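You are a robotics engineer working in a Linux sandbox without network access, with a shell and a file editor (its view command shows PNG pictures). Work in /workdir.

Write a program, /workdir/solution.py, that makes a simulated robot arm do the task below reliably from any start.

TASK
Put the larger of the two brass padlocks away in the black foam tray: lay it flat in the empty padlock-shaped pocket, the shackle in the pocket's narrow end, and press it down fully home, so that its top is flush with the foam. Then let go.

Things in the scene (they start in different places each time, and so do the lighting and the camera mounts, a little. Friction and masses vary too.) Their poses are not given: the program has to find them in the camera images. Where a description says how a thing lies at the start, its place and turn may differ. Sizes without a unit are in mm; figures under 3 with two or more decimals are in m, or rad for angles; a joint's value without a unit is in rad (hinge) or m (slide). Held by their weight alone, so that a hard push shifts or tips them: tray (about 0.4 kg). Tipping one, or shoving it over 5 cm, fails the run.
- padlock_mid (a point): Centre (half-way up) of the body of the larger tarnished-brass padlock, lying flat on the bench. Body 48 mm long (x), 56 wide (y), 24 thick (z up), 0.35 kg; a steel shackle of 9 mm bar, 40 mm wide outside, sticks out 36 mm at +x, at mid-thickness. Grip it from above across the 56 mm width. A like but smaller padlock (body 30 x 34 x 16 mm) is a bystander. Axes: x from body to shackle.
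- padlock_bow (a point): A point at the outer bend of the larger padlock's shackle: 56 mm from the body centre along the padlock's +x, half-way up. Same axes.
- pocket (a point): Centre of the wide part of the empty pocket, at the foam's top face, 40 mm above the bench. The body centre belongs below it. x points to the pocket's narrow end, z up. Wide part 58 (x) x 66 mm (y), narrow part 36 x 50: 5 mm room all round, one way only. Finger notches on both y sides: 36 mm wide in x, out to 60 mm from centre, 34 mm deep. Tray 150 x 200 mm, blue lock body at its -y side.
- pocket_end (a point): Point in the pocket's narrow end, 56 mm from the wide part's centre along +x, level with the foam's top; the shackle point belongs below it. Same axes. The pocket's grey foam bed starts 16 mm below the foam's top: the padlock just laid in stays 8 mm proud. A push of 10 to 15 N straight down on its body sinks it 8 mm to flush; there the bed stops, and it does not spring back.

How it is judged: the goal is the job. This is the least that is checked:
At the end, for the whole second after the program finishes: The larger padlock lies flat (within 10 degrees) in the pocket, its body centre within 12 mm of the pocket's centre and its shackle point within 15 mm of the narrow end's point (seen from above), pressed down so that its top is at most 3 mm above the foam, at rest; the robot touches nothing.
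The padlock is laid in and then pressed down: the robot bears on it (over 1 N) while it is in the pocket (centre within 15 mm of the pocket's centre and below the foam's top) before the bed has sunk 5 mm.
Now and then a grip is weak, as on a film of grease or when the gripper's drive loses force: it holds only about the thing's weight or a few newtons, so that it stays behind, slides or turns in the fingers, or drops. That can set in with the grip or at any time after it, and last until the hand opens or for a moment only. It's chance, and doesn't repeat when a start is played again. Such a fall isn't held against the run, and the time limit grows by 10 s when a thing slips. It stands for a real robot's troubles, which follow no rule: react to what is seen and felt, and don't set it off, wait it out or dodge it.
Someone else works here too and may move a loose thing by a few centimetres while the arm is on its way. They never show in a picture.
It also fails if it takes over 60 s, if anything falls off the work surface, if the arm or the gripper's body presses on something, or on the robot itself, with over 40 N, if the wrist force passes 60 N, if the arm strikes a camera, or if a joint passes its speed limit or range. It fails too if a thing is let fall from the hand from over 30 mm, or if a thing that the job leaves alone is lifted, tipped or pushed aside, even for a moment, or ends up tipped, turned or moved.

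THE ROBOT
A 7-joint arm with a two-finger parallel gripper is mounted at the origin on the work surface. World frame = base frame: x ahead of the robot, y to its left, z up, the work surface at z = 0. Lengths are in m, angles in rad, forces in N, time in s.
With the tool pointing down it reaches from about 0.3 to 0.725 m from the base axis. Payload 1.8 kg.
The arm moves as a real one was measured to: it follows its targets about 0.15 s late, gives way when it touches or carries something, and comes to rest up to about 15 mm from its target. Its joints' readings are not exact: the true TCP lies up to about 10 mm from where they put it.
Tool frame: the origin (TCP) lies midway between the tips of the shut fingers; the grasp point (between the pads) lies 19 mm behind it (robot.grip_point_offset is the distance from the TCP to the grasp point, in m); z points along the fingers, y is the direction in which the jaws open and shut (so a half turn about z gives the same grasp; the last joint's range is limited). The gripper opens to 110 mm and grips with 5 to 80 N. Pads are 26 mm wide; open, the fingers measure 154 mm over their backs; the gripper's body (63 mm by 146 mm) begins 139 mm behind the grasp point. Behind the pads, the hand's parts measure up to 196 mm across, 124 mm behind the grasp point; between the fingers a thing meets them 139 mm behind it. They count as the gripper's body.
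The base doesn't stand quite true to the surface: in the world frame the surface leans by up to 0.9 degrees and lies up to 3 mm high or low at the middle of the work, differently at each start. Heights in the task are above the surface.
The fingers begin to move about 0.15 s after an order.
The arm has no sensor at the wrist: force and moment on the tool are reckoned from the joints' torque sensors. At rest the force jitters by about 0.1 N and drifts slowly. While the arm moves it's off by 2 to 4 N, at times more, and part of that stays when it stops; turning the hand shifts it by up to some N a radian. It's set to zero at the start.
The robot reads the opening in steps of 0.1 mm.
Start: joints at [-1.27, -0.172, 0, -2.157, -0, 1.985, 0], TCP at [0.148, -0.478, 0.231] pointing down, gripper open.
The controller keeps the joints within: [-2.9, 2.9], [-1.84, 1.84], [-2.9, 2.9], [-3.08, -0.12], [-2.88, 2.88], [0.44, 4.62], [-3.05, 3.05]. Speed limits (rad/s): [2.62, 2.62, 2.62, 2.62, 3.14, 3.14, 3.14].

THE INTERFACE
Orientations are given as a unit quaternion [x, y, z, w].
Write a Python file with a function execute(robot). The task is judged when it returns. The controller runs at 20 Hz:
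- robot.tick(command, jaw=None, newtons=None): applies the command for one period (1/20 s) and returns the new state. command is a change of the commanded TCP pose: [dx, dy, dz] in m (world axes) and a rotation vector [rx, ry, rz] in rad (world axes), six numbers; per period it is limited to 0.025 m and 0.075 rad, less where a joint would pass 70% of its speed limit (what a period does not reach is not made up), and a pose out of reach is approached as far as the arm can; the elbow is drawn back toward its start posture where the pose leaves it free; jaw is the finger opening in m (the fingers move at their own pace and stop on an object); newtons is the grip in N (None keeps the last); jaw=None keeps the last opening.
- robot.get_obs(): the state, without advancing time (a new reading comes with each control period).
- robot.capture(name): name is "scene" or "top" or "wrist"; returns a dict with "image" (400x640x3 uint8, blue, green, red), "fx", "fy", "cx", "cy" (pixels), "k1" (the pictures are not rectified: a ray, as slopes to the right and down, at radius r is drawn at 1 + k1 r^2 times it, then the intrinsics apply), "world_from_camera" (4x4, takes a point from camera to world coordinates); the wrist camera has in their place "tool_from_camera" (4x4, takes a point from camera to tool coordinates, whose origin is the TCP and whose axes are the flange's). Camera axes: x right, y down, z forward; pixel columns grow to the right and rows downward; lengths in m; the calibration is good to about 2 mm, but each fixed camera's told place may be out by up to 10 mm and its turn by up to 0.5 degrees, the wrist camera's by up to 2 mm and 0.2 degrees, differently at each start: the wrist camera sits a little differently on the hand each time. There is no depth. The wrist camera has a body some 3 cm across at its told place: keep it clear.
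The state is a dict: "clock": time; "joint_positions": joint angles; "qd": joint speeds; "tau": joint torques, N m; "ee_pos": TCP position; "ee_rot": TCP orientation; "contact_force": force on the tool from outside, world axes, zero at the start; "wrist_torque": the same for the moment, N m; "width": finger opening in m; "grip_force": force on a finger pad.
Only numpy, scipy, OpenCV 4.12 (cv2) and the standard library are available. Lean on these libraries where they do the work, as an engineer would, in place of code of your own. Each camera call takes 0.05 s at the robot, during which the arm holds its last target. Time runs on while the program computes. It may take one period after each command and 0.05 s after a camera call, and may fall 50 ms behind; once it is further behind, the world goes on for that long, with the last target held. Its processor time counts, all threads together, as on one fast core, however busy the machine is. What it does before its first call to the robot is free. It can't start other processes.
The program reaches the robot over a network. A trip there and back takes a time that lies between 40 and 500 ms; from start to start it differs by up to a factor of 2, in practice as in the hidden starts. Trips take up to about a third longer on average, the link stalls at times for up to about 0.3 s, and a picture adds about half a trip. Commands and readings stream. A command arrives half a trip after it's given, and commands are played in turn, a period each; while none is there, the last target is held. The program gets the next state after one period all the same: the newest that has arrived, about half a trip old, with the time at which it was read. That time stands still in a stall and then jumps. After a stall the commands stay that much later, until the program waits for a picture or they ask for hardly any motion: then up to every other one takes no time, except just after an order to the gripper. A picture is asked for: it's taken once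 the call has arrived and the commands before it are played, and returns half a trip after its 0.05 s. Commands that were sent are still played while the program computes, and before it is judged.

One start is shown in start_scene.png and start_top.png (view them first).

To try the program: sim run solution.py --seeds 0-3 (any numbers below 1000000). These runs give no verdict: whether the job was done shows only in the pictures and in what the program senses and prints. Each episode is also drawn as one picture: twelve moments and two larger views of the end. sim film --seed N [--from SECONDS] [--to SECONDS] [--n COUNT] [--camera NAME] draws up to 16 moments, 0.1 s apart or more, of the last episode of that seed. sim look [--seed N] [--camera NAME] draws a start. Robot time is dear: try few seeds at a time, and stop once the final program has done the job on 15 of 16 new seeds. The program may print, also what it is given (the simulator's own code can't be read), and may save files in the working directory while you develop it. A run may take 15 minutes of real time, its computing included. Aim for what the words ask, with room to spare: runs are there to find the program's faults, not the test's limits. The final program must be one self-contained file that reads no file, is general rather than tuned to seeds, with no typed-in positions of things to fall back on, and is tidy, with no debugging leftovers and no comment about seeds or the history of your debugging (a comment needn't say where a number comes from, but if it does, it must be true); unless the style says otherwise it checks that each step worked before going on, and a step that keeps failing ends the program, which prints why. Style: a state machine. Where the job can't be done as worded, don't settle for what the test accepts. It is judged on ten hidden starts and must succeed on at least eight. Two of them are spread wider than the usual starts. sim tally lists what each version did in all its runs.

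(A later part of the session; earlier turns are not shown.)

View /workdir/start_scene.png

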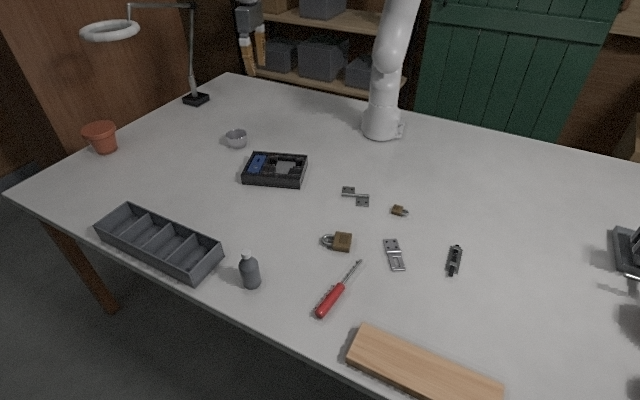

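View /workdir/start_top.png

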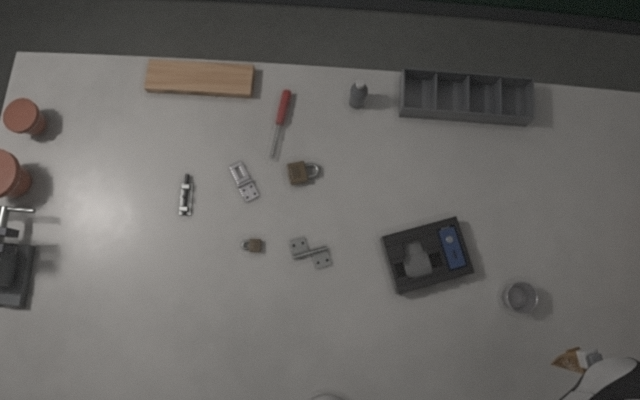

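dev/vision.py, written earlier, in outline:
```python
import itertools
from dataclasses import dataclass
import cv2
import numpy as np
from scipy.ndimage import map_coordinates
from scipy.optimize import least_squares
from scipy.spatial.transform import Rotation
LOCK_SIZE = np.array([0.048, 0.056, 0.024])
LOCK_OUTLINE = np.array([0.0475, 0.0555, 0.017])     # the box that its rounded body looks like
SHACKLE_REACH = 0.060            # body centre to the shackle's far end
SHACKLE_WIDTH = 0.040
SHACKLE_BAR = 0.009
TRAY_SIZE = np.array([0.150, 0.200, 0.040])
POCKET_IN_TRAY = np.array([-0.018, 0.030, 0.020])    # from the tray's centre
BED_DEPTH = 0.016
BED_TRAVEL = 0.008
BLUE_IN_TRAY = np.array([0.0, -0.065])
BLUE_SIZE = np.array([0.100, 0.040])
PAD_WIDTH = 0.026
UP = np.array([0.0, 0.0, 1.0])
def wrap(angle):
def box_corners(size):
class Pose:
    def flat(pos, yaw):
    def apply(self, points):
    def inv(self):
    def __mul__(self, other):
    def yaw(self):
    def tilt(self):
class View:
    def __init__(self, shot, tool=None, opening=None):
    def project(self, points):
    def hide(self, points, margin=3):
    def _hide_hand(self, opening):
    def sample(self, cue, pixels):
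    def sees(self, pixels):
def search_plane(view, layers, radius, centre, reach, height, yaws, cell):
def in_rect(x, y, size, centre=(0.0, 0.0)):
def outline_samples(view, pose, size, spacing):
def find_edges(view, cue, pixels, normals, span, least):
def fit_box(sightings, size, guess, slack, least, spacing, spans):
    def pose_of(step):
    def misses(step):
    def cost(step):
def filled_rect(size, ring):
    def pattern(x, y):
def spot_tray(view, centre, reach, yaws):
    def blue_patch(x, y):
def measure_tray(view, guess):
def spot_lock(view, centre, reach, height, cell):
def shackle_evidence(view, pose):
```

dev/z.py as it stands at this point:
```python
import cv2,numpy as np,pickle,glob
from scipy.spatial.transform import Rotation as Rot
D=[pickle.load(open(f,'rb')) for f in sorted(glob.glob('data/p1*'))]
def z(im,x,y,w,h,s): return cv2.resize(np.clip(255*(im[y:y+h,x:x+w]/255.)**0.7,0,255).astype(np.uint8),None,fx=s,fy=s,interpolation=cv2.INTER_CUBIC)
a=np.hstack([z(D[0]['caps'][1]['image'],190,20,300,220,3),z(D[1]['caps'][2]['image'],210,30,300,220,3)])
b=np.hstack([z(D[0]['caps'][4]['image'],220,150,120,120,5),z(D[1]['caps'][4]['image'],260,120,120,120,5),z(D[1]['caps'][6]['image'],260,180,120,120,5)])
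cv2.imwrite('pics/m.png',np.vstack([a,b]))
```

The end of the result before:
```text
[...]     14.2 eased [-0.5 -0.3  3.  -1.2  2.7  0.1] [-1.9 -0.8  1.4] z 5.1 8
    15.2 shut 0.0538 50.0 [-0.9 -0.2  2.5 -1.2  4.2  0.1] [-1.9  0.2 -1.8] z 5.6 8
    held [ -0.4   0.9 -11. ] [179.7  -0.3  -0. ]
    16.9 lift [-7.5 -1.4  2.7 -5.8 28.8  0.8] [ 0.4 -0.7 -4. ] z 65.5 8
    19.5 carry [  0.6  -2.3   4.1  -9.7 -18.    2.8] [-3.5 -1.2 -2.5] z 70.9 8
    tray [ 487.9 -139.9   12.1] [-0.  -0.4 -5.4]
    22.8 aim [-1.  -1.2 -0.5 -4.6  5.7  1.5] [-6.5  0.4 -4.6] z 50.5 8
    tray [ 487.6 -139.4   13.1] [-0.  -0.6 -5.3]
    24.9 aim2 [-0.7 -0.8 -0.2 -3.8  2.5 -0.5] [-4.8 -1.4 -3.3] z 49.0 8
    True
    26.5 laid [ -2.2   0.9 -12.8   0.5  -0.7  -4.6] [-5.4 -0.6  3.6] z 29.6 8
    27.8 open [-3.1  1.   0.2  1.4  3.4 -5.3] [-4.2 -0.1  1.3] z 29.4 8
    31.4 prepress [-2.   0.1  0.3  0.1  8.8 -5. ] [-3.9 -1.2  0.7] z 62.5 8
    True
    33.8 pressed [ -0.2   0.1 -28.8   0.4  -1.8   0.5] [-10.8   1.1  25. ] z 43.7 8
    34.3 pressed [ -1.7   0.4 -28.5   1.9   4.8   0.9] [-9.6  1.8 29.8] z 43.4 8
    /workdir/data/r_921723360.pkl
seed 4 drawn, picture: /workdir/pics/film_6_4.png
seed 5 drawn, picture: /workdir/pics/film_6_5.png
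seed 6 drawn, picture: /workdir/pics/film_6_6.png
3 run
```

```bash
cd /workdir; cat > dev/mont.py <<'E'
import sys,pickle,cv2,numpy as np
ims=[]
for f in sys.argv[1:]:
    d=pickle.load(open(f,'rb'))
    for c in d['caps']:
        if c['name']!='wrist': continue
        im=cv2.resize(c['image'][70:330,160:480],None,fx=1.2,fy=1.2); cv2.putText(im,'%.1f'%c['obs']['clock'],(5,20),0,0.7,(0,0,255),2); ims.append(im)
while len(ims)%5: ims.append(ims[0]*0)
cv2.imwrite('pics/m.png',np.vstack([np.hstack(ims[i:i+5]) for i in range(0,len(ims),5)]))
E
python3 dev/mont.py data/r_921723403.pkl data/r_921723360.pkl
cat > dev/tr.py <<'E'
import sys,pickle,numpy as np
np.set_printoptions(precision=1,suppress=True,linewidth=200)
d=pickle.load(open(sys.argv[1],'rb')); p0=d['log'][0][2]['ee_pos']
for c,j,o in d['log'][::int(sys.argv[4]) if len(sys.argv)>4 else 1]:
    if float(sys.argv[2])<o['clock']<float(sys.argv[3]): print('%.2f'%o['clock'],(c+p0)*1e3,o['ee_pos']*1e3,o['contact_force'],'%.1f %.1f'%(o['width']*1e3,o['grip_force']),j or '')
E
python3 dev/tr.py data/r_921723360.pkl 24.5 35 2
```

View /workdir/pics/m.png

View /workdir/pics/film_6_6.png

```text
24.56 [ 479.4 -111.6   52. ] [ 473.  -106.5   49. ] [-4.5 -1.4 -3.9] 53.8 50.0 
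24.66 [ 479.2 -111.8   52. ] [ 473.  -106.5   49. ] [-4.2 -1.6 -3.7] 53.8 50.0 
24.76 [ 479.1 -112.    51.9] [ 473.  -106.7   49.1] [-4.9 -1.2 -3.7] 53.8 50.0 
24.87 [ 479.  -112.    51.9] [ 472.9 -107.    49. ] [-4.4 -1.8 -3. ] 53.8 50.0 
24.96 [ 478.9 -112.1   49.9] [ 472.8 -107.2   49. ] [-4.3 -1.2 -2.4] 53.8 50.0 
25.06 [ 478.8 -112.1   47.9] [ 472.7 -107.4   48.9] [-4.7 -0.8 -2.1] 53.8 50.0 
25.16 [ 478.8 -112.1   45.9] [ 472.6 -107.5   48.9] [-4.5 -0.5 -2. ] 53.8 50.0 
25.26 [ 478.7 -112.2   43.9] [ 472.2 -107.5   48.1] [-4.7  0.  -1.5] 53.8 50.0 
25.36 [ 478.9 -112.3   41.9] [ 471.2 -107.4   46.4] [-3.1  0.5 -2.2] 53.8 50.0 
25.46 [ 479.3 -112.4   39.9] [ 470.4 -107.3   44.2] [-3.3 -0.4 -2.2] 53.8 50.0 
25.56 [ 479.8 -112.5   37.9] [ 470.4 -107.4   41.9] [-3.3  1.1 -3. ] 53.8 50.0 
25.66 [ 480.  -112.5   35.9] [ 470.7 -107.5   39.8] [-3.8 -0.4 -3.3] 53.8 50.0 
25.76 [ 480.  -112.5   33.9] [ 471.3 -107.8   37.9] [-4.2 -1.3 -2.2] 53.8 50.0 
25.87 [ 479.9 -112.4   31.9] [ 472.  -108.    35.8] [-4.7 -0.5 -2.1] 53.8 50.0 
25.96 [ 479.7 -112.3   29.9] [ 472.6 -108.1   34.1] [-5.6 -1.  -1.3] 53.8 50.0 
26.06 [ 479.6 -112.3   27.9] [ 472.9 -108.2   32.1] [-5.1 -0.2 -2.6] 53.8 50.0 
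26.17 [ 479.5 -112.2   25.9] [ 473.1 -108.3   30. ] [-4.1 -0.3 -3.5] 53.8 50.0 
26.27 [ 479.2 -112.1   23.9] [ 474.  -108.6   29.7] [-4.7 -0.5  1.3] 53.8 50.0 
26.36 [ 478.8 -111.9   21.9] [ 474.1 -108.6   29.7] [-5.1 -0.7  2.6] 53.8 50.0 
26.46 [ 478.4 -111.7   19.9] [ 474.4 -108.8   29.6] [-5.6 -0.1  4.4] 53.8 50.0 
26.56 [ 478.4 -111.7   23. ] [ 474.7 -108.9   29.5] [-6.7 -0.5  7.5] 53.8 50.0 
26.66 [ 478.4 -111.7   29. ] [ 474.9 -108.9   29.5] [-6.5  0.2  9.2] 53.8 50.0 
26.76 [ 478.4 -111.7   32.6] [ 475.  -108.9   29.2] [-5.6  0.1  9.6] 53.8 50.0 
27.17 [ 478.4 -111.7   32.7] [ 475.1 -109.    29.4] [-5.2 -0.5  2.6] 53.8 50.0 0.07
27.27 [ 478.4 -111.7   32.7] [ 475.1 -109.    29.4] [-5.3 -0.4  2.5] 53.8 50.0 
27.37 [ 478.4 -111.7   32.7] [ 475.1 -109.    29.4] [-5.3 -0.4  2.6] 53.8 50.0 
27.47 [ 478.4 -111.7   32.7] [ 475.1 -109.    29.4] [-4.3 -0.4  1.5] 58.6 0.0 
27.57 [ 478.4 -111.7   32.7] [ 475.1 -108.8   29.4] [-4.2  0.1  1.1] 68.6 0.0 
27.67 [ 478.4 -111.7   32.7] [ 475.1 -108.7   29.4] [-4.1 -0.2  1.3] 69.9 0.0 
27.77 [ 478.4 -111.7   32.7] [ 475.2 -108.8   29.4] [-4.3 -0.1  1.3] 70.0 0.0 
27.87 [ 478.4 -111.7   36.1] [ 475.2 -108.8   29.4] [-4.5 -0.1  1.1] 70.0 0.0 
27.97 [ 478.3 -111.7   44.4] [ 475.2 -108.8   29.4] [-4.6 -0.1  1. ] 70.0 0.0 
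28.07 [ 478.3 -111.7   54.2] [ 475.2 -108.8   29.4] [-4.6 -0.1  1.1] 70.0 0.0 
28.17 [ 478.3 -111.7   62.5] [ 475.8 -108.9   30.4] [-4.2 -0.5  0.6] 70.0 0.0 
28.27 [ 478.3 -111.7   65.9] [ 478.6 -109.5   34.7] [-5.8 -0.1 -1.9] 70.0 0.8 
28.37 [ 478.3 -111.7   65.9] [ 481.9 -110.2   42.7] [-3.9 -0.3 -2.5] 70.0 0.4 
28.48 [ 478.3 -111.7   65.9] [ 485.2 -110.6   54.4] [-3.6 -1.2 -1.9] 70.0 0.0 
28.57 [ 478.3 -111.7   65.9] [ 486.  -110.4   62.5] [-4.3 -0.2  1.1] 70.0 0.0 
28.67 [ 478.3 -111.7   65.9] [ 485.3 -110.2   65.7] [-4.2 -1.1 -1.6] 70.0 0.0 
28.77 [ 478.3 -111.7   65.9] [ 484.5 -110.2   65.5] [-3.7 -1.7 -1.1] 70.0 0.0 
28.87 [ 478.3 -111.7   65.9] [ 484.3 -110.2   65.4] [-3.6 -2.  -0.9] 70.0 0.0 
29.27 [ 478.3 -111.7   65.9] [ 484.3 -110.1   65.5] [-3.9 -2.4 -1. ] 70.0 0.0 
29.36 [ 478.3 -111.7   65.9] [ 484.3 -110.1   65.5] [-3.9 -2.2 -1. ] 70.0 0.0 
29.47 [ 478.3 -111.7   65.9] [ 484.2 -110.1   65.5] [-4.  -2.4 -1. ] 70.0 0.0 
29.57 [ 478.3 -111.7   65.9] [ 484.3 -110.1   65.5] [-3.9 -2.2 -1.1] 66.9 0.0 
29.67 [ 478.3 -111.7   65.9] [ 484.2 -110.1   65.4] [-3.8 -2.1 -1.1] 34.4 0.0 
29.77 [ 478.3 -111.7   65.9] [ 484.2 -110.1   65.4] [-3.8 -2.3 -1. ] 4.3 0.0 
29.87 [ 478.3 -111.7   65.9] [ 484.3 -110.1   65.5] [-3.9 -2.2 -1. ] 0.7 0.0 
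29.97 [ 478.3 -111.7   65.9] [ 484.3 -110.1   65.4] [-4.  -2.  -0.9] 0.5 0.0 
30.07 [ 478.3 -111.7   65.9] [ 484.3 -110.1   65.4] [-3.9 -2.1 -1. ] 0.5 0.0 
30.17 [ 478.3 -111.7   65.9] [ 484.3 -110.1   65.4] [-4.  -2.1 -0.9] 0.5 0.0 
30.27 [ 478.3 -111.7   65.9] [ 484.3 -110.1   65.5] [-4.  -2.1 -0.9] 0.5 0.0 
30.37 [ 478.3 -111.7   65.9] [ 484.3 -110.1   65.5] [-3.9 -2.2 -0.9] 0.5 0.0 
30.47 [ 478.3 -111.7   65.9] [ 484.2 -110.1   65.5] [-3.9 -2.1 -0.8] 0.5 0.0 
30.57 [ 475.8 -111.2   65.4] [ 484.3 -110.1   65.5] [-3.9 -2.1 -0.9] 0.5 0.0 
30.67 [ 472.3 -110.6   64.6] [ 484.3 -110.1   65.5] [-4.  -2.1 -0.9] 0.5 0.0 
30.77 [ 470.  -110.2   64.2] [ 484.2 -110.1   65.4] [-3.9 -2.2 -0.9] 0.5 0.0 
30.87 [ 468.6 -109.9   63.9] [ 482.7 -109.8   65. ] [-4.4 -0.5  1.4] 0.5 0.0 
30.97 [ 468.6 -109.9   63.9] [ 479.2 -109.    64. ] [-3.5 -0.2  0.5] 0.5 0.0 
31.07 [ 468.5 -110.    64.1] [ 476.4 -108.4   63.2] [-4.2 -0.5  0.9] 0.5 0.0 
31.17 [ 468.2 -110.    64.2] [ 474.7 -108.1   62.7] [-3.6 -0.8  0.3] 0.5 0.0 
31.27 [ 467.8 -109.9   64.2] [ 474.2 -108.    62.6] [-3.6 -1.4  0.7] 0.5 0.0 
31.37 [ 467.3 -109.8   64.2] [ 474.1 -108.    62.5] [-3.8 -1.   0.9] 0.5 0.0 
31.47 [ 467.  -109.8   63.2] [ 473.8 -107.9   62.5] [-4.4 -1.   0.5] 0.5 0.0 
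31.57 [ 467.  -109.8   61.2] [ 473.3 -107.8   62.3] [-4.5 -1.2  0. ] 0.5 0.0 
31.67 [ 467.  -109.9   59.2] [ 472.7 -107.6   62.2] [-3.7 -0.8 -0.8] 0.5 0.0 
31.77 [ 467.  -110.    57.2] [ 472.3 -107.6   62.1] [-4.6 -1.1 -0.4] 0.5 0.0 
31.88 [ 467.  -110.    55.2] [ 472.  -107.5   61.7] [-4.5 -0.8 -0.3] 0.5 0.0 
31.97 [ 467.1 -110.    53.2] [ 471.4 -107.4   60.6] [-4.  -1.   0.6] 0.5 0.0 
32.07 [ 467.3 -110.1   51.2] [ 470.2 -107.2   58.5] [-4.5 -1.1  2. ] 0.5 0.0 
32.17 [ 468.  -110.3   49.2] [ 468.9 -107.    56.2] [-3.7 -1.3  1.3] 0.5 0.0 
32.27 [ 468.9 -110.5   47.2] [ 467.7 -106.8   54.1] [-3.5 -0.8  1.1] 0.5 0.0 
32.37 [ 469.9 -110.7   45.2] [ 467.  -106.7   52.6] [-4.3 -0.6  6.6] 0.5 2.3 
32.47 [ 470.6 -110.9   43.2] [ 467.1 -106.7   52.7] [-5.   0.   5.5] 0.5 1.7 
32.58 [ 471.3 -111.    41.2] [ 467.  -106.7   52.6] [-4.5  0.2  6.8] 0.5 2.5 
32.67 [ 472.  -111.2   39.2] [ 467.1 -106.7   52.5] [-5.1 -0.1  8.5] 0.5 3.3 
32.77 [ 472.7 -111.3   37.2] [ 467.1 -106.7   52.3] [-5.6  0.3 10.4] 0.5 4.1 
32.87 [ 473.5 -111.5   35.2] [ 467.2 -106.7   51.8] [-5.7  1.6 10.7] 0.5 4.6 
32.97 [ 474.3 -111.7   33.2] [ 467.3 -106.8   50.7] [-6.4  0.7 11.4] 0.5 5.0 
33.07 [ 475.  -111.8   31.2] [ 467.4 -106.8   49.1] [-6.4 -0.7 11.2] 0.5 5.2 
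33.17 [ 475.5 -112.    29.2] [ 468.5 -107.1   47.4] [-7.3  1.2 10.7] 0.5 5.3 
33.27 [ 475.7 -112.    27.2] [ 469.3 -107.4   45.5] [-7.9  0.3 12.8] 0.5 5.7 
33.37 [ 476.  -112.    25.2] [ 469.4 -107.4   44. ] [-9.   0.5 20.9] 0.5 9.6 
33.47 [ 476.3 -112.    23.2] [ 470.1 -107.5   44.2] [-7.3 -0.2 17.4] 0.5 7.6 
33.58 [ 476.5 -112.1   21.2] [ 470.6 -107.6   44. ] [-8.8  0.8 21. ] 0.5 9.5 
33.67 [ 476.6 -112.1   19.2] [ 471.2 -107.7   43.9] [-10.3   0.9  21.8] 0.5 10.2 
33.77 [ 476.5 -112.1   17.2] [ 471.8 -107.8   43.7] [-10.7   1.4  24.5] 0.5 11.2 
33.87 [ 476.5 -112.    16.2] [ 472.4 -107.9   43.6] [-10.1   0.5  27.3] 0.5 12.2 
33.97 [ 476.5 -112.    16.2] [ 473.  -108.    43.5] [-10.6   1.7  29.1] 0.5 13.2 
34.07 [ 476.5 -112.    16.2] [ 473.3 -108.1   43.4] [-10.5   2.   30.7] 0.5 14.2 
34.17 [ 476.5 -112.    16.2] [ 473.6 -108.1   43.4] [-9.6  1.4 29.8] 0.5 14.2 
34.27 [ 476.5 -112.    16.2] [ 473.7 -108.1   43.4] [-9.6  1.7 29.9] 0.5 14.3 
34.37 [ 476.5 -112.    17.1] [ 473.7 -108.1   43.4] [-9.5  1.8 29.8] 0.5 14.3 
34.47 [ 476.5 -112.    23.7] [ 473.7 -108.2   43.4] [-9.5  1.9 29.8] 0.5 14.3 
34.57 [ 476.5 -112.    34.2] [ 473.7 -108.1   43.4] [-9.5  1.9 29.8] 0.5 14.3 
34.67 [ 476.5 -112.    46.1] [ 473.7 -108.1   43.4] [-9.5  1.9 29.7] 0.5 14.3 
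34.77 [ 476.5 -112.    56.7] [ 474.  -108.2   43.9] [-8.9  0.6 20.2] 0.5 9.8 
34.87 [ 476.5 -112.    63.2] [ 474.4 -108.3   44.5] [-8.3  0.   8.9] 0.5 4.9 
34.97 [ 476.5 -112.    64.2] [ 474.9 -108.4   45.4] [-6.1 -1.1 -1.2] 0.5 0.1
```

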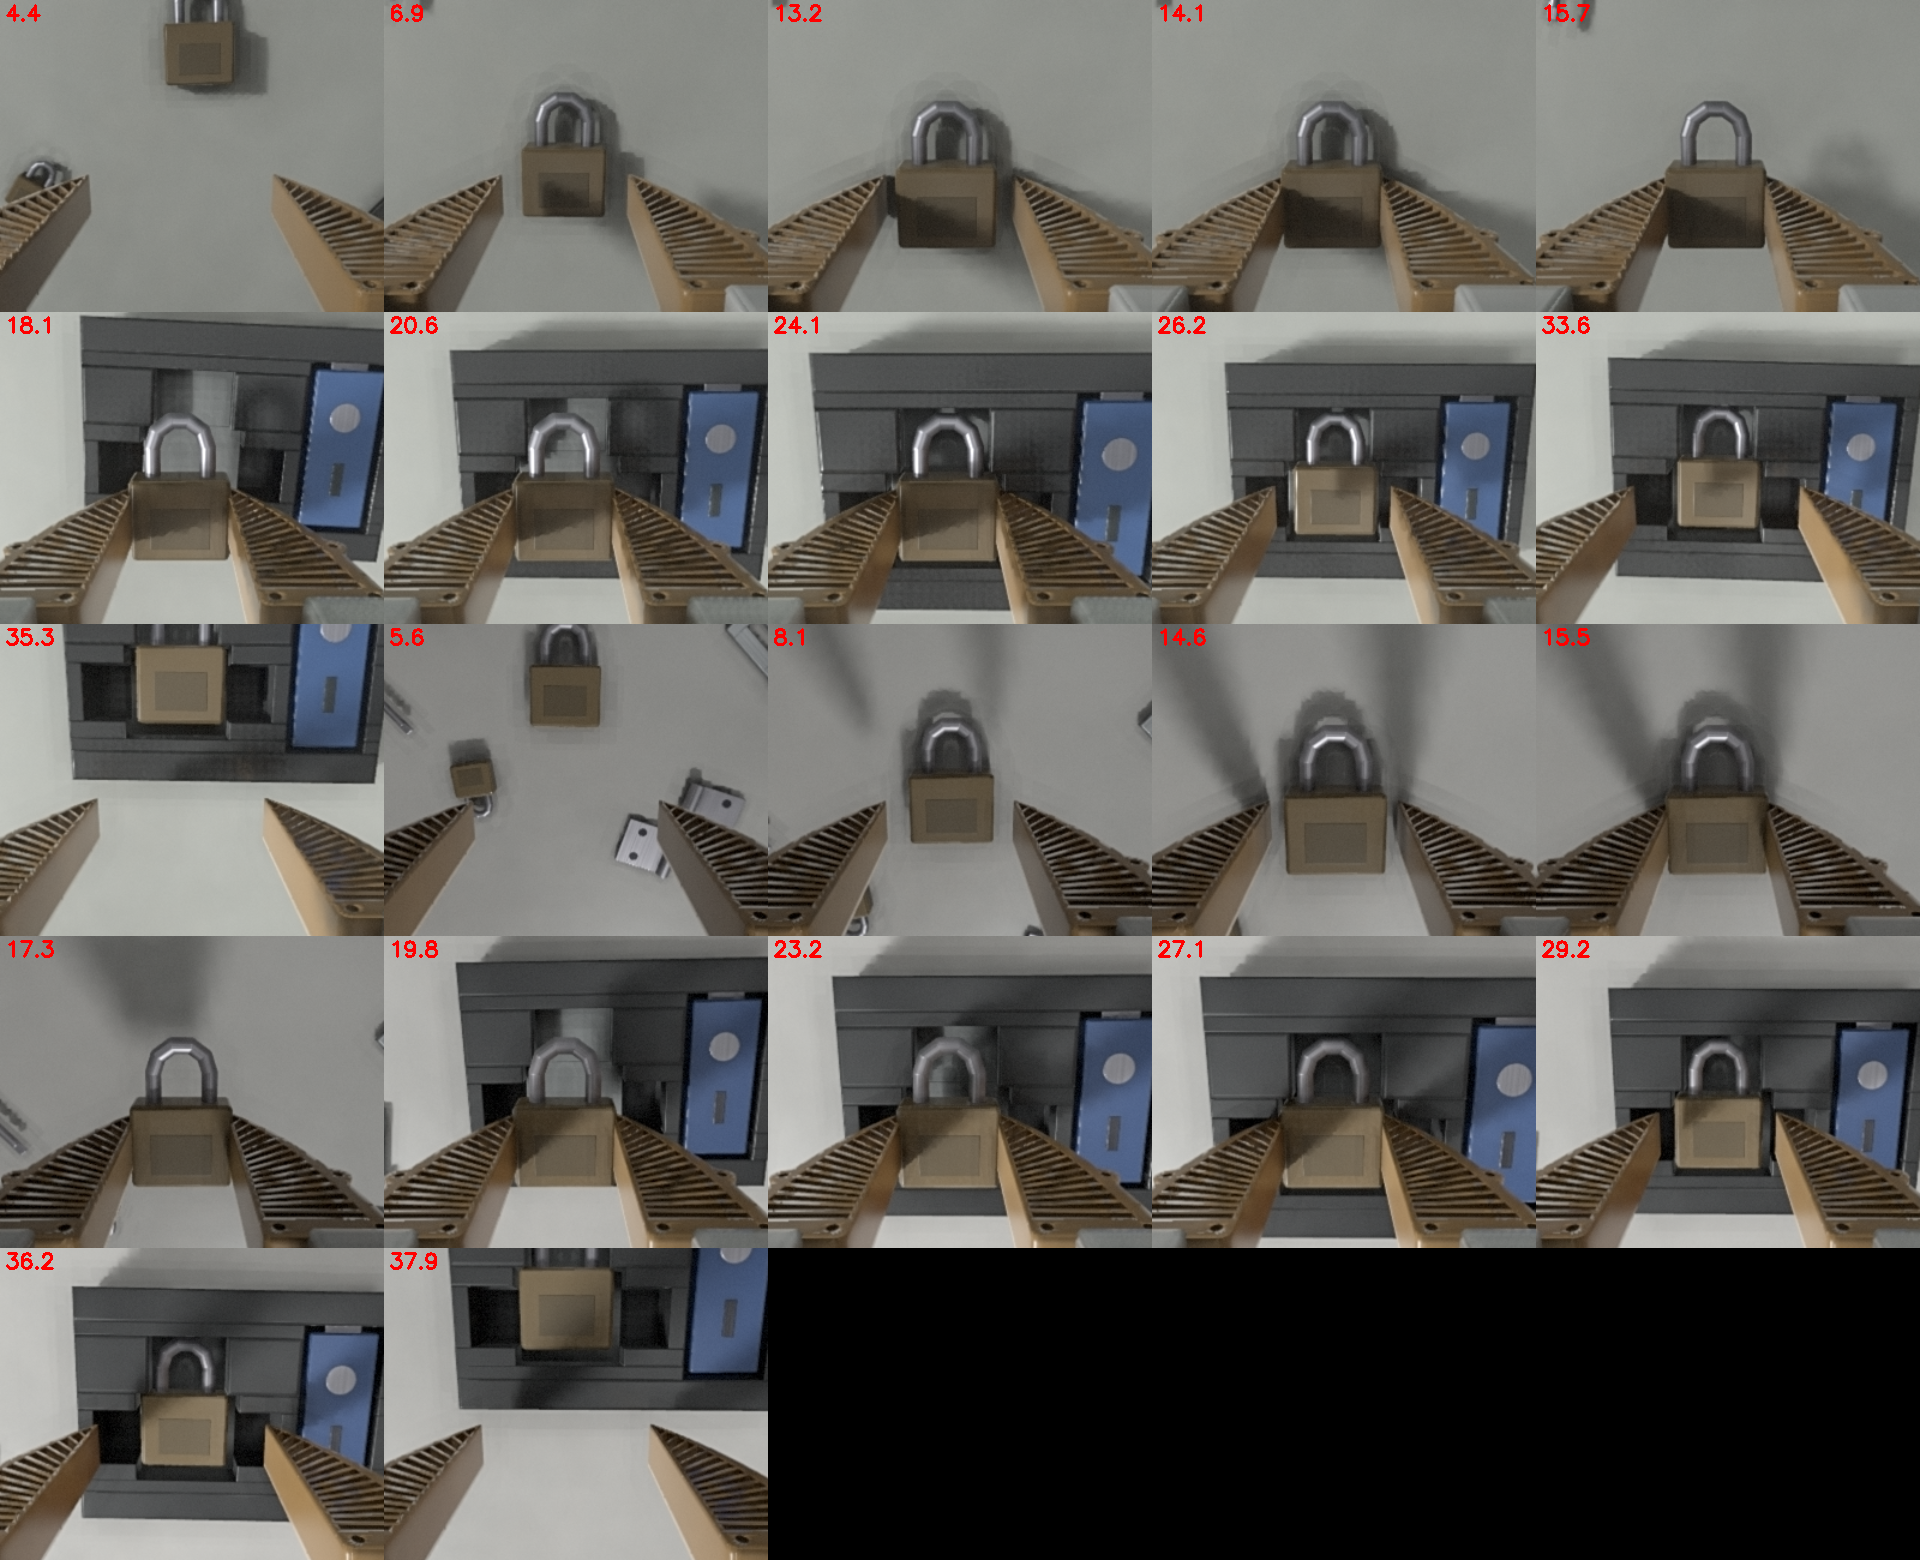

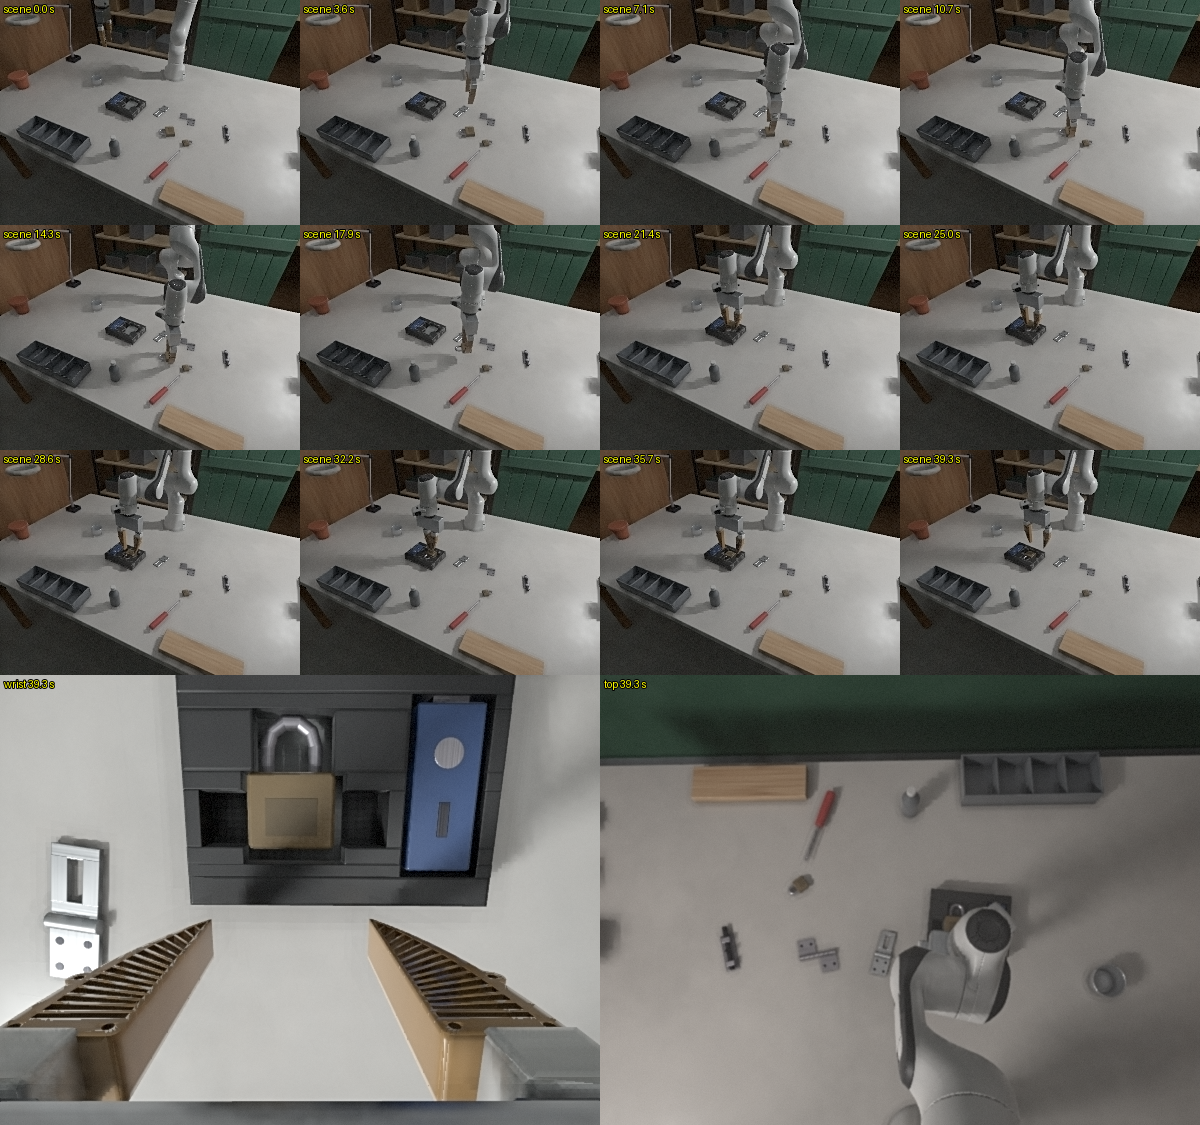

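```bash
cd /workdir; cat > dev/t4.py <<'E'
import sys,pickle,glob,time; sys.path.insert(0,'dev')
from vision import *
np.set_printoptions(precision=1,suppress=True,linewidth=200)
def wv(c): o=c['obs']; return View(c,Pose(o['ee_pos'],Rotation.from_quat(o['ee_rot'])),o['width'])
out=[]
for f in ('data/r_921723360.pkl','data/r_921723403.pkl','data/r_921723657.pkl'):
    d=pickle.load(open(f,'rb')); top=View(d['caps'][0]); tr=spot_tray(top,(0.5,0),(0.3,0.6),np.radians(np.arange(0,360,6)))
    for i,c in enumerate(d['caps'][6:]):
        v=wv(c)
        if c['obs']['width']<0.06: v.hide(v.tool.apply(box_corners([0.088,0.06,0.026])+[0.018,0,-0.01]))
        g=spot_tray(v,tr.pos,0.07,tr.yaw+np.radians(np.arange(-20,21,4))); p=measure_tray(v,g)
        if p is None: print('none'); continue
        print(c['obs']['clock'],p.pos*1e3,np.degrees(p.rot.as_euler('xyz')))
        if '3360' in f and i in(0,1,3,5):
            pts,n=outline_samples(v,p,TRAY_SIZE,6); px=v.project(p.apply(pts)); e,_,fo=find_edges(v,-np.log(v.grey+.1),px,n,3,0.12)
            o=cv2.resize(c['image'][:,120:600],None,fx=2,fy=2)
            for q in px: cv2.circle(o,tuple(((q-[120,0]+.5)*2).astype(int)),1,(0,255,0),-1)
            for q in e[fo]: cv2.circle(o,tuple(((q-[120,0]+.5)*2).astype(int)),1,(0,0,255),-1)
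            out.append(o)
cv2.imwrite('pics/m.png',np.vstack([np.hstack(out[:2]),np.hstack(out[2:])]))
E
python3 dev/t4.py
```

View /workdir/pics/m.png

```text
19.8 [ 487.9 -139.9   12.1] [-0.  -0.4 -5.4]
23.2083 [ 486.4 -143.3   25.7] [-0.4 -0.1 -5.3]
27.1167 [ 486.2 -142.8   25.7] [-0.4 -0.1 -5.3]
29.2083 [ 491.6 -144.1   25.9] [-0.2 -0.1 -5.4]
36.1833 [ 495.9 -145.4   25.8] [-0.3 -0.2 -6.5]
37.8833 [ 493.4 -140.    13.5] [-0.   0.1 -6.6]
18.1083 [ 545.6 -295.6   24.9] [ -0.2  -0.2 -18.7]
20.5917 [ 545.4 -296.5   24.3] [ -0.3  -0.3 -18.6]
24.0667 [ 545.1 -295.6   24.1] [ -0.4  -0.3 -18.7]
26.2417 [ 549.8 -297.9   24.4] [ -0.4  -0.1 -18.8]
33.625 [ 554.6 -300.2   24.5] [ -0.6  -0.2 -20.2]
35.325 [ 555.1 -299.3   25. ] [ -0.3  -0.3 -20.2]
20.45 [ 566.2 -178.6   17.9] [ 0.3 -0.6 -9.5]
23.0833 [ 565.9 -179.3   17.7] [-0.3 -0.7 -9.5]
27.475 [ 565.6 -178.6   17.6] [-0.1 -0.6 -9.5]
29.9083 [ 571.7 -180.4   17.5] [ -0.2  -0.6 -10. ]
37.85 [ 578.8 -183.    17.5] [ -0.1  -0.7 -11.7]
39.675 [ 576.9 -176.9    3.7] [  0.   -0.6 -11.6]
```

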